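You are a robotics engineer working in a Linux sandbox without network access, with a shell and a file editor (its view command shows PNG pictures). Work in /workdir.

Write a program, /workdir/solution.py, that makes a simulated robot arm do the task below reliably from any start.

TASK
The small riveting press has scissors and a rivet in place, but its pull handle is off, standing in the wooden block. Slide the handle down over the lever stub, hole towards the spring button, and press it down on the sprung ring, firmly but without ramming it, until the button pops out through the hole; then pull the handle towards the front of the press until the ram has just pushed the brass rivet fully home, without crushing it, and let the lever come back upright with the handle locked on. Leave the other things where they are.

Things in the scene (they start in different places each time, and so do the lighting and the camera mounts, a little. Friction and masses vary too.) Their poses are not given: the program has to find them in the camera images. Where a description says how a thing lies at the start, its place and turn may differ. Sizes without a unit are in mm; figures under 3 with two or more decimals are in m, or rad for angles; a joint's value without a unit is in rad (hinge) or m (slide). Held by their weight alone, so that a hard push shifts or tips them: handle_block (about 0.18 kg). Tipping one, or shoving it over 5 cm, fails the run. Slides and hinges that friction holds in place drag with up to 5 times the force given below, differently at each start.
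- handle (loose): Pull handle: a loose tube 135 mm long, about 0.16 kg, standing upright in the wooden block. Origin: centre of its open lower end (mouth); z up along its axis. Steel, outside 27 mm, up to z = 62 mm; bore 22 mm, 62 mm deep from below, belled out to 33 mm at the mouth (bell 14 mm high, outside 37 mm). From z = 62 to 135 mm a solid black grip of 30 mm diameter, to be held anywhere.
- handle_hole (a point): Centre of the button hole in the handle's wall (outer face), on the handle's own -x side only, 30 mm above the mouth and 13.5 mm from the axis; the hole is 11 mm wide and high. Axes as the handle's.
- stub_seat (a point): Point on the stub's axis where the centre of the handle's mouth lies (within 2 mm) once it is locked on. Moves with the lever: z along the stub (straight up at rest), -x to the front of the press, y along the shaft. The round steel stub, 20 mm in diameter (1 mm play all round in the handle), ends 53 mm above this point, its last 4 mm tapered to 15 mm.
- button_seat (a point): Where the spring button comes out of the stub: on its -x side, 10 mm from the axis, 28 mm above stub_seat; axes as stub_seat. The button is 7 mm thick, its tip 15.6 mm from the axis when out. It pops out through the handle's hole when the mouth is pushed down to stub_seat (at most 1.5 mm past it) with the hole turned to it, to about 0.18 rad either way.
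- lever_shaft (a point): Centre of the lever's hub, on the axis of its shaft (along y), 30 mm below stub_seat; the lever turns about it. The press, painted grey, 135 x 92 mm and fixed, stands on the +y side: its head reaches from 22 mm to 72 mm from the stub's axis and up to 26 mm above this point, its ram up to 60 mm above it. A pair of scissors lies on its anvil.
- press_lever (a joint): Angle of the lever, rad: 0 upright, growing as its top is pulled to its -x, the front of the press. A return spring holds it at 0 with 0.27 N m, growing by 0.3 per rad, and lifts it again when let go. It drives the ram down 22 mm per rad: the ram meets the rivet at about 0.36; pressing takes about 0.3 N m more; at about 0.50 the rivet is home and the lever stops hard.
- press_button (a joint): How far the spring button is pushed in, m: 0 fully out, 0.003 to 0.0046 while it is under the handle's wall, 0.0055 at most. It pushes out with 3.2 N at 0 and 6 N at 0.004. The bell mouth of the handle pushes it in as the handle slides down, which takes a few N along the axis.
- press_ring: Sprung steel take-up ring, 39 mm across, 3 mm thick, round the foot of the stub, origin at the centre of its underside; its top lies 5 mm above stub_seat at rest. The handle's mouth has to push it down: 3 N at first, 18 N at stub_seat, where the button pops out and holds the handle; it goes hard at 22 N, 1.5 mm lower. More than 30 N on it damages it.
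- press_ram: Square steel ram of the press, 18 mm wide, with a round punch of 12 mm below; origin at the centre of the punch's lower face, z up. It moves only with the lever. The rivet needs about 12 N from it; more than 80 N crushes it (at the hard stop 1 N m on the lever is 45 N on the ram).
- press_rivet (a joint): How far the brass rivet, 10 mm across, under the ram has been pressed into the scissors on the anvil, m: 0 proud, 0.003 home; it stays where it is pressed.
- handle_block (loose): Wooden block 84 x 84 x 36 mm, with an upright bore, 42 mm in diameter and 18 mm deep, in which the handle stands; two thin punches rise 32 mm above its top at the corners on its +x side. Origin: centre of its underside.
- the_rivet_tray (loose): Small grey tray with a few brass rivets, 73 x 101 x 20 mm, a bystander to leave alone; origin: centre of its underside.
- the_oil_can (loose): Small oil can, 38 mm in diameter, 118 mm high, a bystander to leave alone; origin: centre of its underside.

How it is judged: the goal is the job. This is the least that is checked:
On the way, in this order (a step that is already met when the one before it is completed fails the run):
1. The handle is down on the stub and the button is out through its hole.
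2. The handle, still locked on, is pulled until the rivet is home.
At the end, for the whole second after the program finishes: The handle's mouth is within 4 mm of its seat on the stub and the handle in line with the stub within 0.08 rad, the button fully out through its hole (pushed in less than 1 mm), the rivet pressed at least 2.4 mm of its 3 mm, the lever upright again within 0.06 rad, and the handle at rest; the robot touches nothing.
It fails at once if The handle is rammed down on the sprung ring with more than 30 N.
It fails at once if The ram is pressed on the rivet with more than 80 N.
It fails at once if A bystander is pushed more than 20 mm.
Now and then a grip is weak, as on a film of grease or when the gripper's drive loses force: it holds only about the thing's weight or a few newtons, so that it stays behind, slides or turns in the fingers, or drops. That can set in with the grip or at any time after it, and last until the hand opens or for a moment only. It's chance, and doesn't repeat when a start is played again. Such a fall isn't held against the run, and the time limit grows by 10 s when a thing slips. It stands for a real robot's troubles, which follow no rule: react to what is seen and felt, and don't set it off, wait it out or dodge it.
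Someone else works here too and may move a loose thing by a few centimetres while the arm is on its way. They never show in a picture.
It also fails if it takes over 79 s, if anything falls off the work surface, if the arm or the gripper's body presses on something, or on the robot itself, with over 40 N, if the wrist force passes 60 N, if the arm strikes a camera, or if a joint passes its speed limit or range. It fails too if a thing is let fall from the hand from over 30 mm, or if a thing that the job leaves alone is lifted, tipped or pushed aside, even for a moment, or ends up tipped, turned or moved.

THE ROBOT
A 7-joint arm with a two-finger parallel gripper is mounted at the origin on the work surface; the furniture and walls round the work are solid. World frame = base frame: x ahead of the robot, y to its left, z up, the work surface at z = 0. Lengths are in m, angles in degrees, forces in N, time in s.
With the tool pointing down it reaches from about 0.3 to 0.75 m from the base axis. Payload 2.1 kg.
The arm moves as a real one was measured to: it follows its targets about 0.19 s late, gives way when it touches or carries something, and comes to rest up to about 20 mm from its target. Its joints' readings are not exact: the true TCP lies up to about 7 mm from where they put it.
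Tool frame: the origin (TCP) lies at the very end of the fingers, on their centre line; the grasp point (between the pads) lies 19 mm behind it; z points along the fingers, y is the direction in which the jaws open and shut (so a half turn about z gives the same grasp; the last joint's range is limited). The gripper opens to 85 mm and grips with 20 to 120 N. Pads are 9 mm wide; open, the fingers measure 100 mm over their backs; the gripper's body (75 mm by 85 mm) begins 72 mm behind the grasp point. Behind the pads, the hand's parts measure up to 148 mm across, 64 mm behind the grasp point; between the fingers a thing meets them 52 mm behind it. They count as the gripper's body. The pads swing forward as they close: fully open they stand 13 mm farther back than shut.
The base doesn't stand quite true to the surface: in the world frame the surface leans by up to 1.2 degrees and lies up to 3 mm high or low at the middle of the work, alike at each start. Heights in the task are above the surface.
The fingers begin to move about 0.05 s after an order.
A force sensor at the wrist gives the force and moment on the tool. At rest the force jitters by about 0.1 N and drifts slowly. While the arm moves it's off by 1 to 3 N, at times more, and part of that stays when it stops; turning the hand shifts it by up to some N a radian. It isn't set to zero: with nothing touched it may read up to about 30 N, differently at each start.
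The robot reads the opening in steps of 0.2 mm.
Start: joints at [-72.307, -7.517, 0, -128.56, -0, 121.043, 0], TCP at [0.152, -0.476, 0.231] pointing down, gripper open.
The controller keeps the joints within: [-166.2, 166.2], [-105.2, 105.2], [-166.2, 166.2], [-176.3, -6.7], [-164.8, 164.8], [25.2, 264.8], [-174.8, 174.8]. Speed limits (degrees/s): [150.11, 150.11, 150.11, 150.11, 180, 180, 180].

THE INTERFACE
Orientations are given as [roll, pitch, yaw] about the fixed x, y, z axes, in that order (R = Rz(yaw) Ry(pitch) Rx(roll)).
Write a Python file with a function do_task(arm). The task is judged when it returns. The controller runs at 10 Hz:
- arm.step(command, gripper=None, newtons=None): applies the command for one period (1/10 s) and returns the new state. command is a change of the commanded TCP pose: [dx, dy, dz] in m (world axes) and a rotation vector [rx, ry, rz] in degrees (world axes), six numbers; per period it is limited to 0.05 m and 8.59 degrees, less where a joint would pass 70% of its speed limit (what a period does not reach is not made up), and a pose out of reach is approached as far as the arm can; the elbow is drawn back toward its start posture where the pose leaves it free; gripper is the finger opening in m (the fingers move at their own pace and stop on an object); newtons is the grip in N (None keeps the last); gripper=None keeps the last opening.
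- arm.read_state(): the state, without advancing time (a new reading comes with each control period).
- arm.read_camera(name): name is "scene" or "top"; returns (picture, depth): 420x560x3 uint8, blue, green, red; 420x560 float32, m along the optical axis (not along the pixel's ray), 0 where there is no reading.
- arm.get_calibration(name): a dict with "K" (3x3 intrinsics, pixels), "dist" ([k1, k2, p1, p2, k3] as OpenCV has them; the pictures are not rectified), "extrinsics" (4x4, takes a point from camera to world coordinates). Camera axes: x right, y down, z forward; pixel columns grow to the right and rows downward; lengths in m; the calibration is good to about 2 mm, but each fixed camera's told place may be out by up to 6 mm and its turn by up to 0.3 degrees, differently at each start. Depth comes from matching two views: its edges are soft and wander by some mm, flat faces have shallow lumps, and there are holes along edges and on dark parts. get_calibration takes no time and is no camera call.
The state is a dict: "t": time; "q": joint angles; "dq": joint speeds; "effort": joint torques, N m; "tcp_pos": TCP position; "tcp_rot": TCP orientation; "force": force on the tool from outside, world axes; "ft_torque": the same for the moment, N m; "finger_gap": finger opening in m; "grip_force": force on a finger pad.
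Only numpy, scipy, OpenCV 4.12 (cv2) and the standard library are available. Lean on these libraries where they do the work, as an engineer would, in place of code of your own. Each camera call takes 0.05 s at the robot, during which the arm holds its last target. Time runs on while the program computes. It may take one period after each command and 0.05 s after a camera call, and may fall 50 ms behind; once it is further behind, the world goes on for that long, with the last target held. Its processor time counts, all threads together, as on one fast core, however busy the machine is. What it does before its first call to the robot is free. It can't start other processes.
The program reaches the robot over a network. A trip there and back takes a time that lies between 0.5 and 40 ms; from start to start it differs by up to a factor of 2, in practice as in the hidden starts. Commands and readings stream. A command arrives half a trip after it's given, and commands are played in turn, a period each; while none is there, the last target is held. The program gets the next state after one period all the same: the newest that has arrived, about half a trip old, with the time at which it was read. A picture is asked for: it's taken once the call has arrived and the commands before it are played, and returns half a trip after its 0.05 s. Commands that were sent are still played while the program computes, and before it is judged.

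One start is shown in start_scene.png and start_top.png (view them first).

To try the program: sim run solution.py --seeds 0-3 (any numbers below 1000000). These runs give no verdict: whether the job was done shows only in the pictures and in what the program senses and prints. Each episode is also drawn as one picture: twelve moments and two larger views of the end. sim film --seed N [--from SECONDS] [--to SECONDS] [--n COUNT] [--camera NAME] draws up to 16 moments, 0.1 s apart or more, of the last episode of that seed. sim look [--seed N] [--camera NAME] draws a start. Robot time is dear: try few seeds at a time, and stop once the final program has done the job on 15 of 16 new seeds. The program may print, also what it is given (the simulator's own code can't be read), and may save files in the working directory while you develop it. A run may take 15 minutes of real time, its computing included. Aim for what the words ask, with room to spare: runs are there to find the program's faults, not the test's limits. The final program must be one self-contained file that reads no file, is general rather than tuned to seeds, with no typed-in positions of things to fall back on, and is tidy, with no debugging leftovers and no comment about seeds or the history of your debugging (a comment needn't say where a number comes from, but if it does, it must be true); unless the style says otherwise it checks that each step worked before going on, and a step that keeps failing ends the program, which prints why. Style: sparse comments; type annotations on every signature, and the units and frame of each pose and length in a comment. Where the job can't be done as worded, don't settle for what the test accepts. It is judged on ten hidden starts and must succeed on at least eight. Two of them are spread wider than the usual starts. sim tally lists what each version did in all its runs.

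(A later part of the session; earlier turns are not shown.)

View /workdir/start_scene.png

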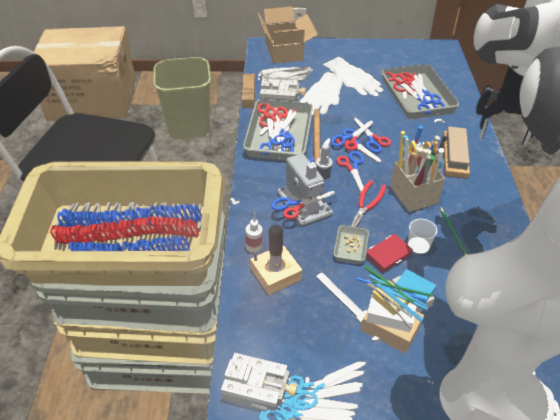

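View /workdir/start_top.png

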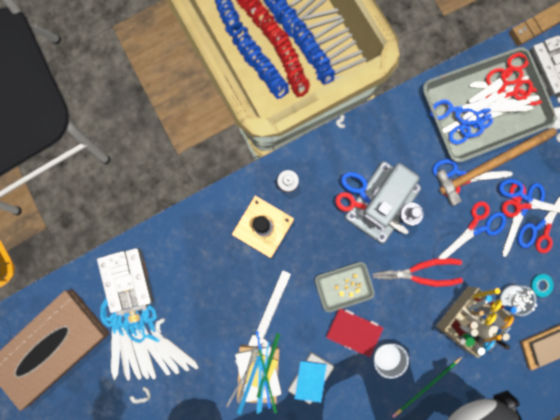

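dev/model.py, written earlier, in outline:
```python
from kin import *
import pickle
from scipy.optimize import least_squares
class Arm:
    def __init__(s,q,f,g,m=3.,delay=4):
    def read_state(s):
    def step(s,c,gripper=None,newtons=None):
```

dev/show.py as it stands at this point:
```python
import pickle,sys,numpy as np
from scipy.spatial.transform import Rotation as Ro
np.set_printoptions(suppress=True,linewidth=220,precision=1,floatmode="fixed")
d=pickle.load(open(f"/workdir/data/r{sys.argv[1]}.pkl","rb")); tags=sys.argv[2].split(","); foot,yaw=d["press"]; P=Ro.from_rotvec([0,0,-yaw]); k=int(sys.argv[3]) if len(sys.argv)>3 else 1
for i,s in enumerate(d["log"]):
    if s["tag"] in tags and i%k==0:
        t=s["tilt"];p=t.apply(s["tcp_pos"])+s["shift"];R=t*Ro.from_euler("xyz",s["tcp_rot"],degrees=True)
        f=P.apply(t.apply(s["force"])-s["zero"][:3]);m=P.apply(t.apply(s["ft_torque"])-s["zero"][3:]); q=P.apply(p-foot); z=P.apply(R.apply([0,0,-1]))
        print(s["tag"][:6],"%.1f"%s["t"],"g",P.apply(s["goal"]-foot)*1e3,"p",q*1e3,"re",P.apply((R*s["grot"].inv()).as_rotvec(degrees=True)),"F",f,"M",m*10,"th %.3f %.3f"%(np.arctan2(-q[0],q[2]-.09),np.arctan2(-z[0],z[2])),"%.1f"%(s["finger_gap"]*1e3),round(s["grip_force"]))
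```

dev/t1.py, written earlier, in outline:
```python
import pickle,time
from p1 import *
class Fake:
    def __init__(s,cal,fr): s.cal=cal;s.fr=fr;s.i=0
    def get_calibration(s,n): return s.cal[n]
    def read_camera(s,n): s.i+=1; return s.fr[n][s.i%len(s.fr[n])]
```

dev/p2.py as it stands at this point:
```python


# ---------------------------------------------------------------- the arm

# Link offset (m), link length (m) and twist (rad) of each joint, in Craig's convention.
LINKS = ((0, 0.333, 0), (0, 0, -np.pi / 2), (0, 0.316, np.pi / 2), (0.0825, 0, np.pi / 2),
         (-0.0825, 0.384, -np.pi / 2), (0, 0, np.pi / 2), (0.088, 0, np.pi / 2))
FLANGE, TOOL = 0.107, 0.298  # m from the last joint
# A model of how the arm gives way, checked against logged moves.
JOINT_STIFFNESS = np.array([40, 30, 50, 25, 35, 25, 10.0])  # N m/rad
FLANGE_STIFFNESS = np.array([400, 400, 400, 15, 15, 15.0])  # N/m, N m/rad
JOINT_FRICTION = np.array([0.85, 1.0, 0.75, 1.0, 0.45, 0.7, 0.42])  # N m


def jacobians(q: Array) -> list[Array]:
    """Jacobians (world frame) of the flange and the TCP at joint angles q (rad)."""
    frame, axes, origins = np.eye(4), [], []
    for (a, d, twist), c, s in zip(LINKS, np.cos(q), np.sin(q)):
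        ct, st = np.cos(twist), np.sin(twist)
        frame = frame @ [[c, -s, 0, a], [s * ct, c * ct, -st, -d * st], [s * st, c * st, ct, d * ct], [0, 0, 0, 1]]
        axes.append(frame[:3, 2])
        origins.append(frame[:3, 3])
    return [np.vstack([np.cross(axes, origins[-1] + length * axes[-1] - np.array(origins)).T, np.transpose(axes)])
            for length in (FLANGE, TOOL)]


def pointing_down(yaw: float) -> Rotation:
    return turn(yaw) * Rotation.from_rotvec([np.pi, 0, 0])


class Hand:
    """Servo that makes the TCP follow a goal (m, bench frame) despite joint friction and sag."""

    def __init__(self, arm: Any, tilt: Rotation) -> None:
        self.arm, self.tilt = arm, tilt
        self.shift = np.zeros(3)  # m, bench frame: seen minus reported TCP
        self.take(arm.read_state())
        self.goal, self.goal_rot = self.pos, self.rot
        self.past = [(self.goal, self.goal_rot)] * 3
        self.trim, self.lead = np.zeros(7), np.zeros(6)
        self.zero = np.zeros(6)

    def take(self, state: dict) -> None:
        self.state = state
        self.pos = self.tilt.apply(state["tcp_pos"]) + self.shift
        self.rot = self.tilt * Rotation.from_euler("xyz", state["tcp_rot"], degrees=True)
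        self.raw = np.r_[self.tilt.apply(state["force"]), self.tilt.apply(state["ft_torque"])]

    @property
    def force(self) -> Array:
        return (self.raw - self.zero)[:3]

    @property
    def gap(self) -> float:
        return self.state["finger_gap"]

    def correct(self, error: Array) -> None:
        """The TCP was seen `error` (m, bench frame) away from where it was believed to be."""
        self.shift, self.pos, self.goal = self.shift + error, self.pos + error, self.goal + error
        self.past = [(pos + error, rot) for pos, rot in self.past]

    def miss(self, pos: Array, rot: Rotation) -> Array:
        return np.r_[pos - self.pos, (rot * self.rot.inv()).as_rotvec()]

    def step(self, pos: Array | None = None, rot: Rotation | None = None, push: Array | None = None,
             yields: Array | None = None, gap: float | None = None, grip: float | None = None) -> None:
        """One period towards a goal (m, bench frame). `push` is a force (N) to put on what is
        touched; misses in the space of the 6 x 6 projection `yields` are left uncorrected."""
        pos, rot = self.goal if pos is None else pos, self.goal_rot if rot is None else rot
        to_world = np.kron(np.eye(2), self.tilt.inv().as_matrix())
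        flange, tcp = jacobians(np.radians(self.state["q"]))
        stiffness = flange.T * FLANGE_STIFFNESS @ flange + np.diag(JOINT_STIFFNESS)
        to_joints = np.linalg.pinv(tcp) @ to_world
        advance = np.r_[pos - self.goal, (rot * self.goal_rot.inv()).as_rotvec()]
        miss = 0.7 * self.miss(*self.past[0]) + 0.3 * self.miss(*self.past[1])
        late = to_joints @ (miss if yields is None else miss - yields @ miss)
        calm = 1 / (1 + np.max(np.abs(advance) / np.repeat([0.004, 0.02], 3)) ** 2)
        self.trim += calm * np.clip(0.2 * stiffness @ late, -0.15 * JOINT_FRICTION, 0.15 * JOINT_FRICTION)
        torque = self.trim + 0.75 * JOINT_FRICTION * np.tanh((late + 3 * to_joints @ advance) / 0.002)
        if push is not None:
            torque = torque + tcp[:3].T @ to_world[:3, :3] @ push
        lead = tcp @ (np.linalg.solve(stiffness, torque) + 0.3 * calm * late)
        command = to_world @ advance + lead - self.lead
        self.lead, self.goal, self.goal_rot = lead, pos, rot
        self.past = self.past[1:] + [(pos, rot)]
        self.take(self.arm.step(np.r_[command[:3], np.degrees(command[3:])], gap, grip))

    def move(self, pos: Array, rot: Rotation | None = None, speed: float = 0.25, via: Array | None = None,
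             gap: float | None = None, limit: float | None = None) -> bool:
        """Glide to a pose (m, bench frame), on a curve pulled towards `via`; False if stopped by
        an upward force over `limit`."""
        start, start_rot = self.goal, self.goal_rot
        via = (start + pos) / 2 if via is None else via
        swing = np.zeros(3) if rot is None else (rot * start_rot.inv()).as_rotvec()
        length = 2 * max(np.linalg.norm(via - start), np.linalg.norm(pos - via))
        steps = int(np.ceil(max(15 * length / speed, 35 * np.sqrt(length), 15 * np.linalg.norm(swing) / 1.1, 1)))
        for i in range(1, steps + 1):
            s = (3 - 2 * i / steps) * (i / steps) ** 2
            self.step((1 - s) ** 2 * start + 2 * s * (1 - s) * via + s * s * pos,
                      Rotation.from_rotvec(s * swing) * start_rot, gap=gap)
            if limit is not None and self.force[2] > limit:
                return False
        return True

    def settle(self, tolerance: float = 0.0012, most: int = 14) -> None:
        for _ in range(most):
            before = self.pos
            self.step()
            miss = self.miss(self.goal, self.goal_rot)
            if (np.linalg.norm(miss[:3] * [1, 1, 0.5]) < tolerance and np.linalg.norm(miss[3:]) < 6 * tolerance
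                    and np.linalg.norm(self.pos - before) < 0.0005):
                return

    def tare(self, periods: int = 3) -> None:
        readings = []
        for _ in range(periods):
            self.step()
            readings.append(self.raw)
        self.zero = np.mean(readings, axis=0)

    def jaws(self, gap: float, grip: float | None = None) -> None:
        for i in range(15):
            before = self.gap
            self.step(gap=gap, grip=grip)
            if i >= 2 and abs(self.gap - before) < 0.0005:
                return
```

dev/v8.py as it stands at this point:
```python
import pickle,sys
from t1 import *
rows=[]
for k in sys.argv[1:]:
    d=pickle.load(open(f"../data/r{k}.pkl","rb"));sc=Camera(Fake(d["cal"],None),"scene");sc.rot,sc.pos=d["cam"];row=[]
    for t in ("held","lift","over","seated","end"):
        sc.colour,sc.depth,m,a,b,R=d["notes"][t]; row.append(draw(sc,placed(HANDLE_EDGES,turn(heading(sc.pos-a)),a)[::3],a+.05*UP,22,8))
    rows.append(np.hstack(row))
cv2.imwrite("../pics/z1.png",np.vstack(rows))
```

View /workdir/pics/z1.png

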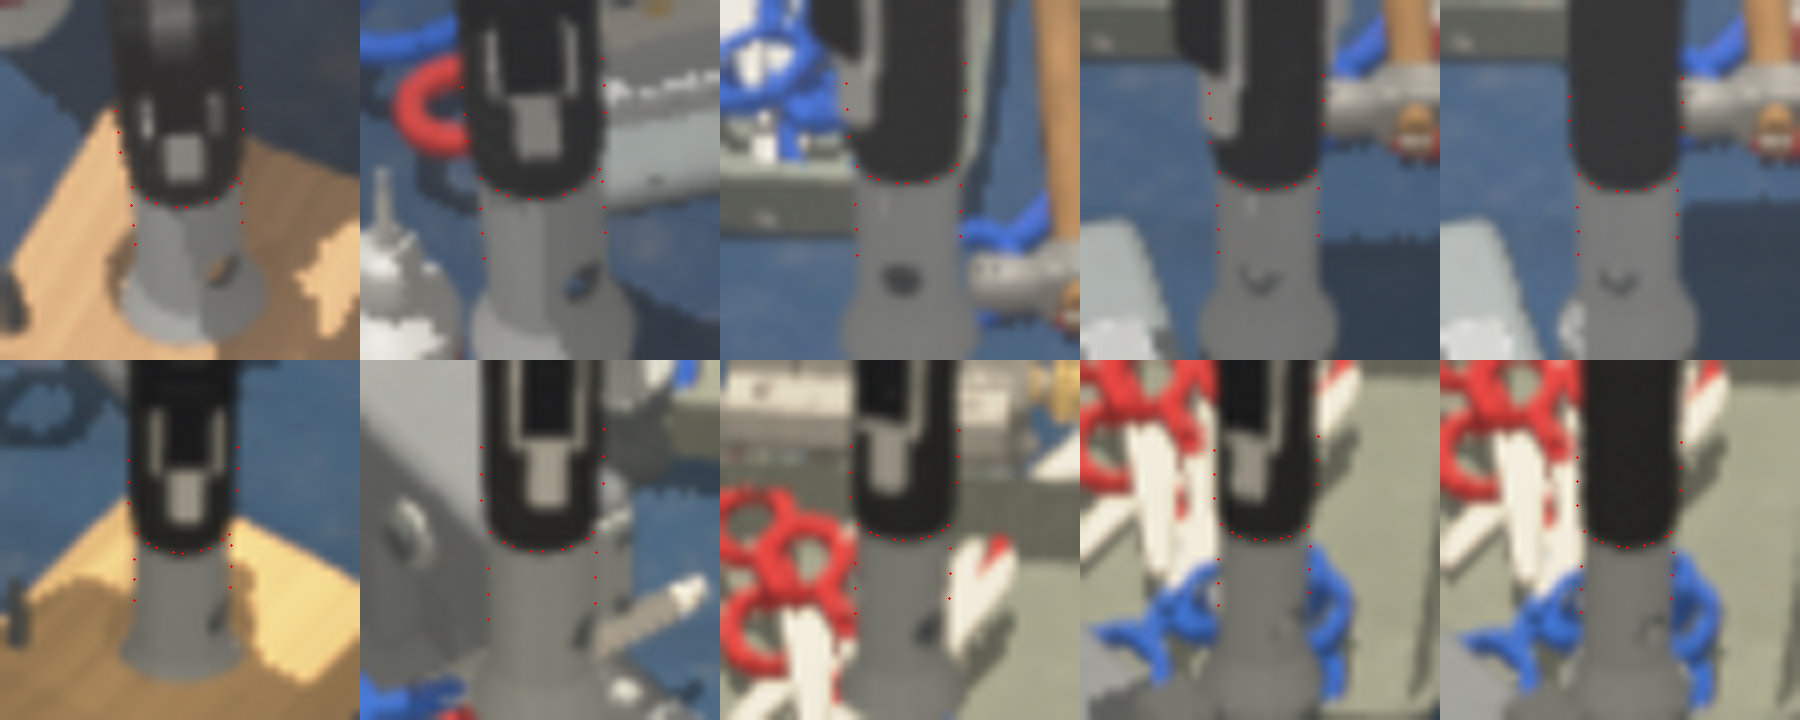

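```bash
cd /workdir/dev; cat > tune2.py <<'E'
import model, itertools, numpy as np
from multiprocessing import Pool
src=open("p1.py").read()+open("p2.py").read()
np.set_printoptions(suppress=True,linewidth=200,precision=1)
def test(par,fs,delay,m):
    fc,ki,eps,kp=par
    g={"__name__":"model"};exec(src.replace("0.75 * JOINT_FRICTION",f"{fc} * JOINT_FRICTION").replace("0.2 * stiffness",f"{ki} * stiffness").replace("/ 0.002)",f"/ {eps})").replace("0.3 * calm",f"{kp} * calm"),g)
    a=model.Arm(np.radians([0,15,0,-120,0,135,-30]),fs*np.array([.84,1.02,.76,1,.46,.78,.46]),np.array([-.3,1.5,.1,-.7,0,0,-.1]),m,delay)
    h=g["Hand"](a,model.Ro.identity());out=[]
    for dp,dy in(([.03,-.1,.05],40),([0,0,-.08],0),([.003,.002,0],0),([0,0,.1],0),([.04,-.15,0],-40),([-.002,.003,-.005],0)):
        h.move(h.goal+dp,g["turn"](np.radians(dy))*h.goal_rot);E=[]
        for i in range(20): h.step();E.append(np.linalg.norm(h.miss(h.goal,h.goal_rot)[:2])*1e3)
        out.append([max(E[4:8]),max(E[8:12]),max(E[12:])])
    return np.r_[np.mean(out,0),np.max(out,0)[2]]
if __name__=="__main__":
  P=[(.75,.2,.002,.3)]+list(itertools.product((.55,.75),(.1,.16),(.003,.006),(0,)))
  V=[(1,8,7),(.7,9,7),(1.3,5,6)]
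  with Pool(4) as p: r=p.starmap(test,[(x,*f) for x in P for f in V])
  for i,x in enumerate(P): print(x,*r[3*i:3*i+3])
E
OMP_NUM_THREADS=1 python3 tune2.py; python3 show.py 5213 lift,over | cut -c1-90
```

```text
(0.75, 0.2, 0.002, 0.3) [1.6 1.  0.7 1. ] [2.2 1.  0.5 0.8] [1.9 1.  0.7 1.4]
(0.55, 0.1, 0.003, 0) [2.1 1.8 1.5 3. ] [1.8 1.2 0.9 1.4] [2.1 1.4 1.3 1.9]
(0.55, 0.1, 0.006, 0) [2.2 1.9 1.7 3. ] [2.  1.5 1.3 2.3] [2.2 1.6 1.3 2.1]
(0.55, 0.16, 0.003, 0) [2.3 1.9 1.2 1.5] [1.8 1.1 0.8 2.1] [2.6 1.5 1.1 2.6]
(0.55, 0.16, 0.006, 0) [2.4 1.9 1.3 2.4] [1.8 1.1 0.8 1.5] [2.6 1.6 1.1 2.4]
(0.75, 0.1, 0.003, 0) [2.  1.6 1.2 1.9] [1.9 1.3 1.1 1.4] [1.8 1.3 1.3 2. ]
(0.75, 0.1, 0.006, 0) [2.  1.8 1.5 2.7] [1.8 1.5 1.2 2.3] [2.  1.4 1.3 2.1]
(0.75, 0.16, 0.003, 0) [2.  1.3 0.9 1.1] [1.9 1.3 0.7 1.1] [2.2 1.4 1.1 2.2]
(0.75, 0.16, 0.006, 0) [2.  1.7 1.1 1.4] [1.9 1.4 1.1 1.8] [2.4 1.5 1.2 2.4]
lift 14.4 g [-248.4  117.3  275.8] p [-250.2  118.1  275.4] re [-0.0 -0.0  0.4] F [-0.5 -0
lift 14.5 g [-242.7  114.6  275.7] p [-250.0  117.9  275.4] re [-0.1 -0.0  1.4] F [-0.3 -0
lift 14.6 g [-233.7  110.3  275.5] p [-247.9  116.5  274.8] re [-0.2 -0.1  2.7] F [-0.1 -0
lift 14.7 g [-221.8  104.7  275.3] p [-243.7  113.6  274.0] re [-0.3 -0.1  4.0] F [-1.0  0
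lift 14.8 g [-207.5   98.0  275.0] p [-236.2  109.3  273.4] re [-0.4 -0.1  5.2] F [-1.6  0
lift 14.9 g [-191.3   90.3  274.7] p [-225.0  103.4  273.2] re [-0.5 -0.0  6.3] F [-1.0 -0
lift 15.0 g [-173.5   81.9  274.3] p [-210.8   96.1  273.3] re [-0.5 -0.0  7.1] F [-1.9 -0
lift 15.1 g [-154.6   73.0  273.9] p [-194.6   87.8  273.4] re [-0.5  0.0  7.7] F [-2.4  1
lift 15.2 g [-135.1   63.8  273.5] p [-177.1   79.0  273.3] re [-0.6  0.0  8.1] F [-4.0  1
lift 15.3 g [-115.3   54.5  273.1] p [-158.7   69.8  273.1] re [-0.6  0.1  8.4] F [-2.2  1
lift 15.4 g [-95.8  45.2 272.8] p [-139.6   60.6  272.8] re [-0.6  0.1  8.4] F [-0.8  1.9 
lift 15.5 g [-76.9  36.3 272.4] p [-120.1   51.4  272.4] re [-0.6  0.2  8.3] F [-2.7  2.5 
lift 15.6 g [-59.1  27.9 272.0] p [-100.5   42.4  271.9] re [-0.7  0.1  7.9] F [-1.5  3.0 
lift 15.7 g [-42.9  20.3 271.7] p [-81.0  33.5 271.4] re [-0.7  0.1  7.4] F [-1.3  5.0 -2.
lift 15.8 g [-28.6  13.5 271.4] p [-62.3  25.1 270.7] re [-0.8 -0.1  6.7] F [-2.3  4.3 -1.
lift 15.9 g [-16.8   7.9 271.2] p [-44.7  17.2 270.0] re [-1.0 -0.2  5.8] F [-3.0  6.0 -2.
lift 16.0 g [ -7.7   3.7 271.0] p [-29.4   9.8 269.2] re [-1.2 -0.3  4.8] F [-3.3  5.4 -2.
lift 16.1 g [ -2.0   0.9 270.9] p [-17.7   3.4 268.7] re [-1.5 -0.1  3.5] F [-1.8  5.3 -1.
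lift 16.2 g [  0.0   0.0 270.8] p [ -8.0  -0.8 268.5] re [-1.5  0.1  1.9] F [-2.6  4.8 -1.
lift 16.3 g [  0.0   0.0 270.8] p [ -0.4  -2.5 268.3] re [-1.4  0.0  0.6] F [-2.2  5.3 -1.
lift 16.4 g [  0.0   0.0 270.8] p [  3.6  -2.9 268.3] re [-1.1  0.1  0.0] F [-2.2  5.1 -1.
lift 16.5 g [  0.0   0.0 270.8] p [  4.0  -3.1 268.6] re [-0.9  0.1 -0.2] F [-3.3  5.6 -1.
lift 16.6 g [  0.0   0.0 270.8] p [  3.7  -2.5 268.6] re [-0.9  0.1 -0.2] F [-3.4  5.8 -1.
lift 16.7 g [  0.0   0.0 270.8] p [  2.8  -0.7 268.7] re [-0.9  0.1  0.0] F [-3.7  5.8 -1.
lift 16.8 g [  0.0   0.0 270.8] p [  1.8   1.4 268.9] re [-0.8  0.1  0.2] F [-3.6  5.7 -1.
lift 16.9 g [  0.0   0.0 270.8] p [  1.4   2.3 269.3] re [-0.8  0.1  0.3] F [-3.2  6.3 -1.
lift 17.0 g [  0.0   0.0 270.8] p [  1.9   1.3 269.7] re [-0.7  0.1  0.1] F [-3.2  5.3 -1.
lift 17.1 g [  0.0   0.0 270.8] p [  3.0  -0.7 270.2] re [-0.6  0.1 -0.2] F [-2.9  5.5 -1.
lift 17.2 g [  0.0   0.0 270.8] p [  3.8  -2.2 270.7] re [-0.5  0.1 -0.4] F [-3.4  5.6 -1.
lift 17.3 g [  0.0   0.0 270.8] p [  3.7  -2.1 271.0] re [-0.4  0.1 -0.4] F [-3.0  5.4 -1.
lift 17.4 g [  0.0   0.0 270.8] p [  2.4  -0.3 271.1] re [-0.4  0.1 -0.2] F [-2.9  5.5 -1.
lift 17.5 g [  0.0   0.0 270.8] p [  0.5   2.1 271.0] re [-0.4  0.1  0.1] F [-2.9  5.7 -1.
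lift 17.6 g [  0.0   0.0 270.8] p [ -1.0   3.4 270.9] re [-0.3  0.2  0.2] F [-4.1  6.4 -2.
over 17.8 g [  0.8   1.8 269.6] p [  1.2   0.7 271.0] re [-0.3  0.3 -0.3] F [-3.5  6.1 -1.
over 17.9 g [  0.3   0.6 267.1] p [  1.4  -0.5 270.9] re [-0.3  0.3 -0.5] F [-3.4  6.2 -0.
over 18.0 g [  0.0   0.0 265.8] p [  1.3  -0.9 270.1] re [-0.2  0.2 -0.5] F [-3.0  6.0 -0.
over 18.1 g [  0.0   0.0 265.8] p [  0.6  -0.0 268.3] re [-0.2  0.2 -0.4] F [-3.6  5.1 -1.
over 18.2 g [  0.0   0.0 265.8] p [ -0.7   1.7 266.3] re [-0.2  0.2 -0.2] F [-3.4  4.5 -2.
over 18.3 g [  0.0   0.0 265.8] p [ -1.7   3.1 264.9] re [-0.2  0.2  0.0] F [-3.1  5.8 -1.
over 18.4 g [  0.0   0.0 265.8] p [ -1.7   2.6 264.3] re [-0.2  0.1 -0.0] F [-3.8  5.9 -1.
over 18.5 g [  0.0   0.0 265.8] p [ -0.7   0.4 264.6] re [-0.2  0.1 -0.3] F [-3.7  5.8 -0.
over 18.6 g [  0.0   0.0 265.8] p [  0.5  -1.8 265.3] re [-0.1  0.1 -0.4] F [-4.0  5.8 -1.
over 18.7 g [  0.0   0.0 265.8] p [  1.1  -2.9 266.0] re [-0.1 -0.0 -0.4] F [-3.3  5.3 -1.
over 18.8 g [  0.0   0.0 265.8] p [  0.7  -1.9 266.2] re [-0.1 -0.0 -0.3] F [-3.9  5.6 -1.
over 18.9 g [  0.0   0.0 265.8] p [ -0.6   0.7 266.2] re [-0.1 -0.0 -0.0] F [-3.2  6.3 -1.
over 19.0 g [  0.0   0.0 265.8] p [ -1.8   3.1 266.1] re [-0.1 -0.0  0.3] F [-3.3  5.6 -1.
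over 19.1 g [  0.0   0.0 265.8] p [ -2.1   3.5 266.1] re [-0.1 -0.0  0.3] F [-3.4  6.0 -1.
over 19.2 g [  0.0   0.0 265.8] p [ -1.1   1.6 266.2] re [-0.1 -0.0  0.1] F [-4.2  5.5 -1.
over 19.3 g [  0.0   0.0 265.8] p [  0.4  -1.2 266.2] re [-0.1 -0.0 -0.2] F [-3.2  5.2 -2.
over 19.4 g [  0.0   0.0 265.8] p [  1.3  -3.1 266.2] re [-0.1 -0.0 -0.4] F [-3.4  5.8 -1.
over 19.5 g [  0.0   0.0 265.8] p [  1.1  -2.8 266.2] re [-0.0 -0.0 -0.3] F [-2.9  5.7 -1.
over 19.6 g [  0.0   0.0 265.8] p [ -0.1  -0.4 266.2] re [-0.1 -0.0 -0.1] F [-3.9  6.1 -1.
over 19.7 g [  0.0   0.0 265.8] p [ -1.4   2.3 266.1] re [-0.1 -0.0  0.3] F [-3.7  5.6 -1.
```

```bash
cd /workdir/dev; python3 - <<'E'
s=open("p2.py").read()
s=s.replace("""        self.trim += calm * np.clip(0.2 * stiffness @ late, -0.15 * JOINT_FRICTION, 0.15 * JOINT_FRICTION)
        torque = self.trim + 0.75 * JOINT_FRICTION * np.tanh((late + 3 * to_joints @ advance) / 0.002)
""","""        self.trim += calm * np.clip(0.16 * stiffness @ late, -0.15 * JOINT_FRICTION, 0.15 * JOINT_FRICTION)
        torque = self.trim + 0.75 * JOINT_FRICTION * np.tanh(late / SOFTNESS + to_joints @ advance / 0.001)
""").replace("lead = tcp @ (np.linalg.solve(stiffness, torque) + 0.3 * calm * late)","lead = tcp @ np.linalg.solve(stiffness, torque)")
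s=s.replace("0.42])  # N m\n","0.42])  # N m\nSOFTNESS = np.array([7, 3, 7, 3, 5, 4, 5]) * 1e-3  # rad of error over which friction is made up for\n")
open("p2.py","w").write(s)
E
cat >> p1.py <<'E'


def see_hole(scene: Camera, mouth: Array) -> float | None:
    """Heading (rad, bench frame) of the hole of an upright handle, if it faces the camera."""
    view = heading(scene.pos - mouth)
    angles, heights = np.radians(np.arange(-66, 67, 2)), np.arange(0.018, 0.0485, 0.0005)
    wall = (TUBE_RADIUS - 0.0007) * radial(view + angles) + heights[:, None, None] * UP + mouth
    strip = scene.sample(scene.project(wall))
    plain = np.median(strip[np.abs(heights - HOLE_Z) > 0.007], axis=0)
    odd = np.linalg.norm(strip - plain, axis=-1) / np.linalg.norm(plain, axis=-1)
    spot = ndimage.gaussian_filter(odd, 4) - ndimage.gaussian_filter(odd, (16, 4))
    spot[np.abs(heights - HOLE_Z) > 0.006] = 0
    peak = np.unravel_index(np.argmax(spot), spot.shape)
    scene.dbg = (strip, odd, spot[peak])
    if spot[peak] < 0.035:
        return None
    labels = ndimage.label(spot > 0.4 * spot[peak])[0]
    weight = (spot * (labels == labels[peak])).sum(0)
    return view + float(angles @ weight / weight.sum())
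E
cat > v9.py <<'E'
import pickle,sys
from t1 import *
rows=[]
for k in sys.argv[1:]:
    d=pickle.load(open(f"../data/r{k}.pkl","rb"));sc=Camera(Fake(d["cal"],None),"scene");sc.rot,sc.pos=d["cam"];row=[]
    for t in ("held","lift","over","seated","end"):
        sc.colour,sc.depth,m,a,b,R=d["notes"][t]; h=see_hole(sc,a); print(k,t,sc.dbg[2].round(3),h and np.degrees([h,h-heading(sc.pos-a),wrap(h-heading(R.apply([1,0,0])))]))
        row.append(cv2.resize(sc.dbg[0][::-1].clip(0,255).astype(np.uint8),None,fx=4,fy=4))
    rows.append(np.hstack(row))
cv2.imwrite("../pics/z1.png",np.vstack(rows))
E
python3 v9.py 5213 2578
```

View /workdir/pics/z1.png

```text
5213 held 0.083 [163.8  41.2 131.3]
5213 lift 0.133 [163.5  40.8 130.8]
5213 over 0.18 [109.2  -8.8 126.8]
5213 seated 0.086 [110.4  -7.2 128.4]
5213 end 0.088 [106.4 -11.3 124.3]
2578 held 0.106 [169.7  49.5 139.4]
2578 lift 0.13 [172.8  52.5 142.6]
2578 over 0.16 [154.6  35.1 142.9]
2578 seated 0.086 [174.1  54.9 162.4]
2578 end 0.071 [163.9  44.7 152.1]
```

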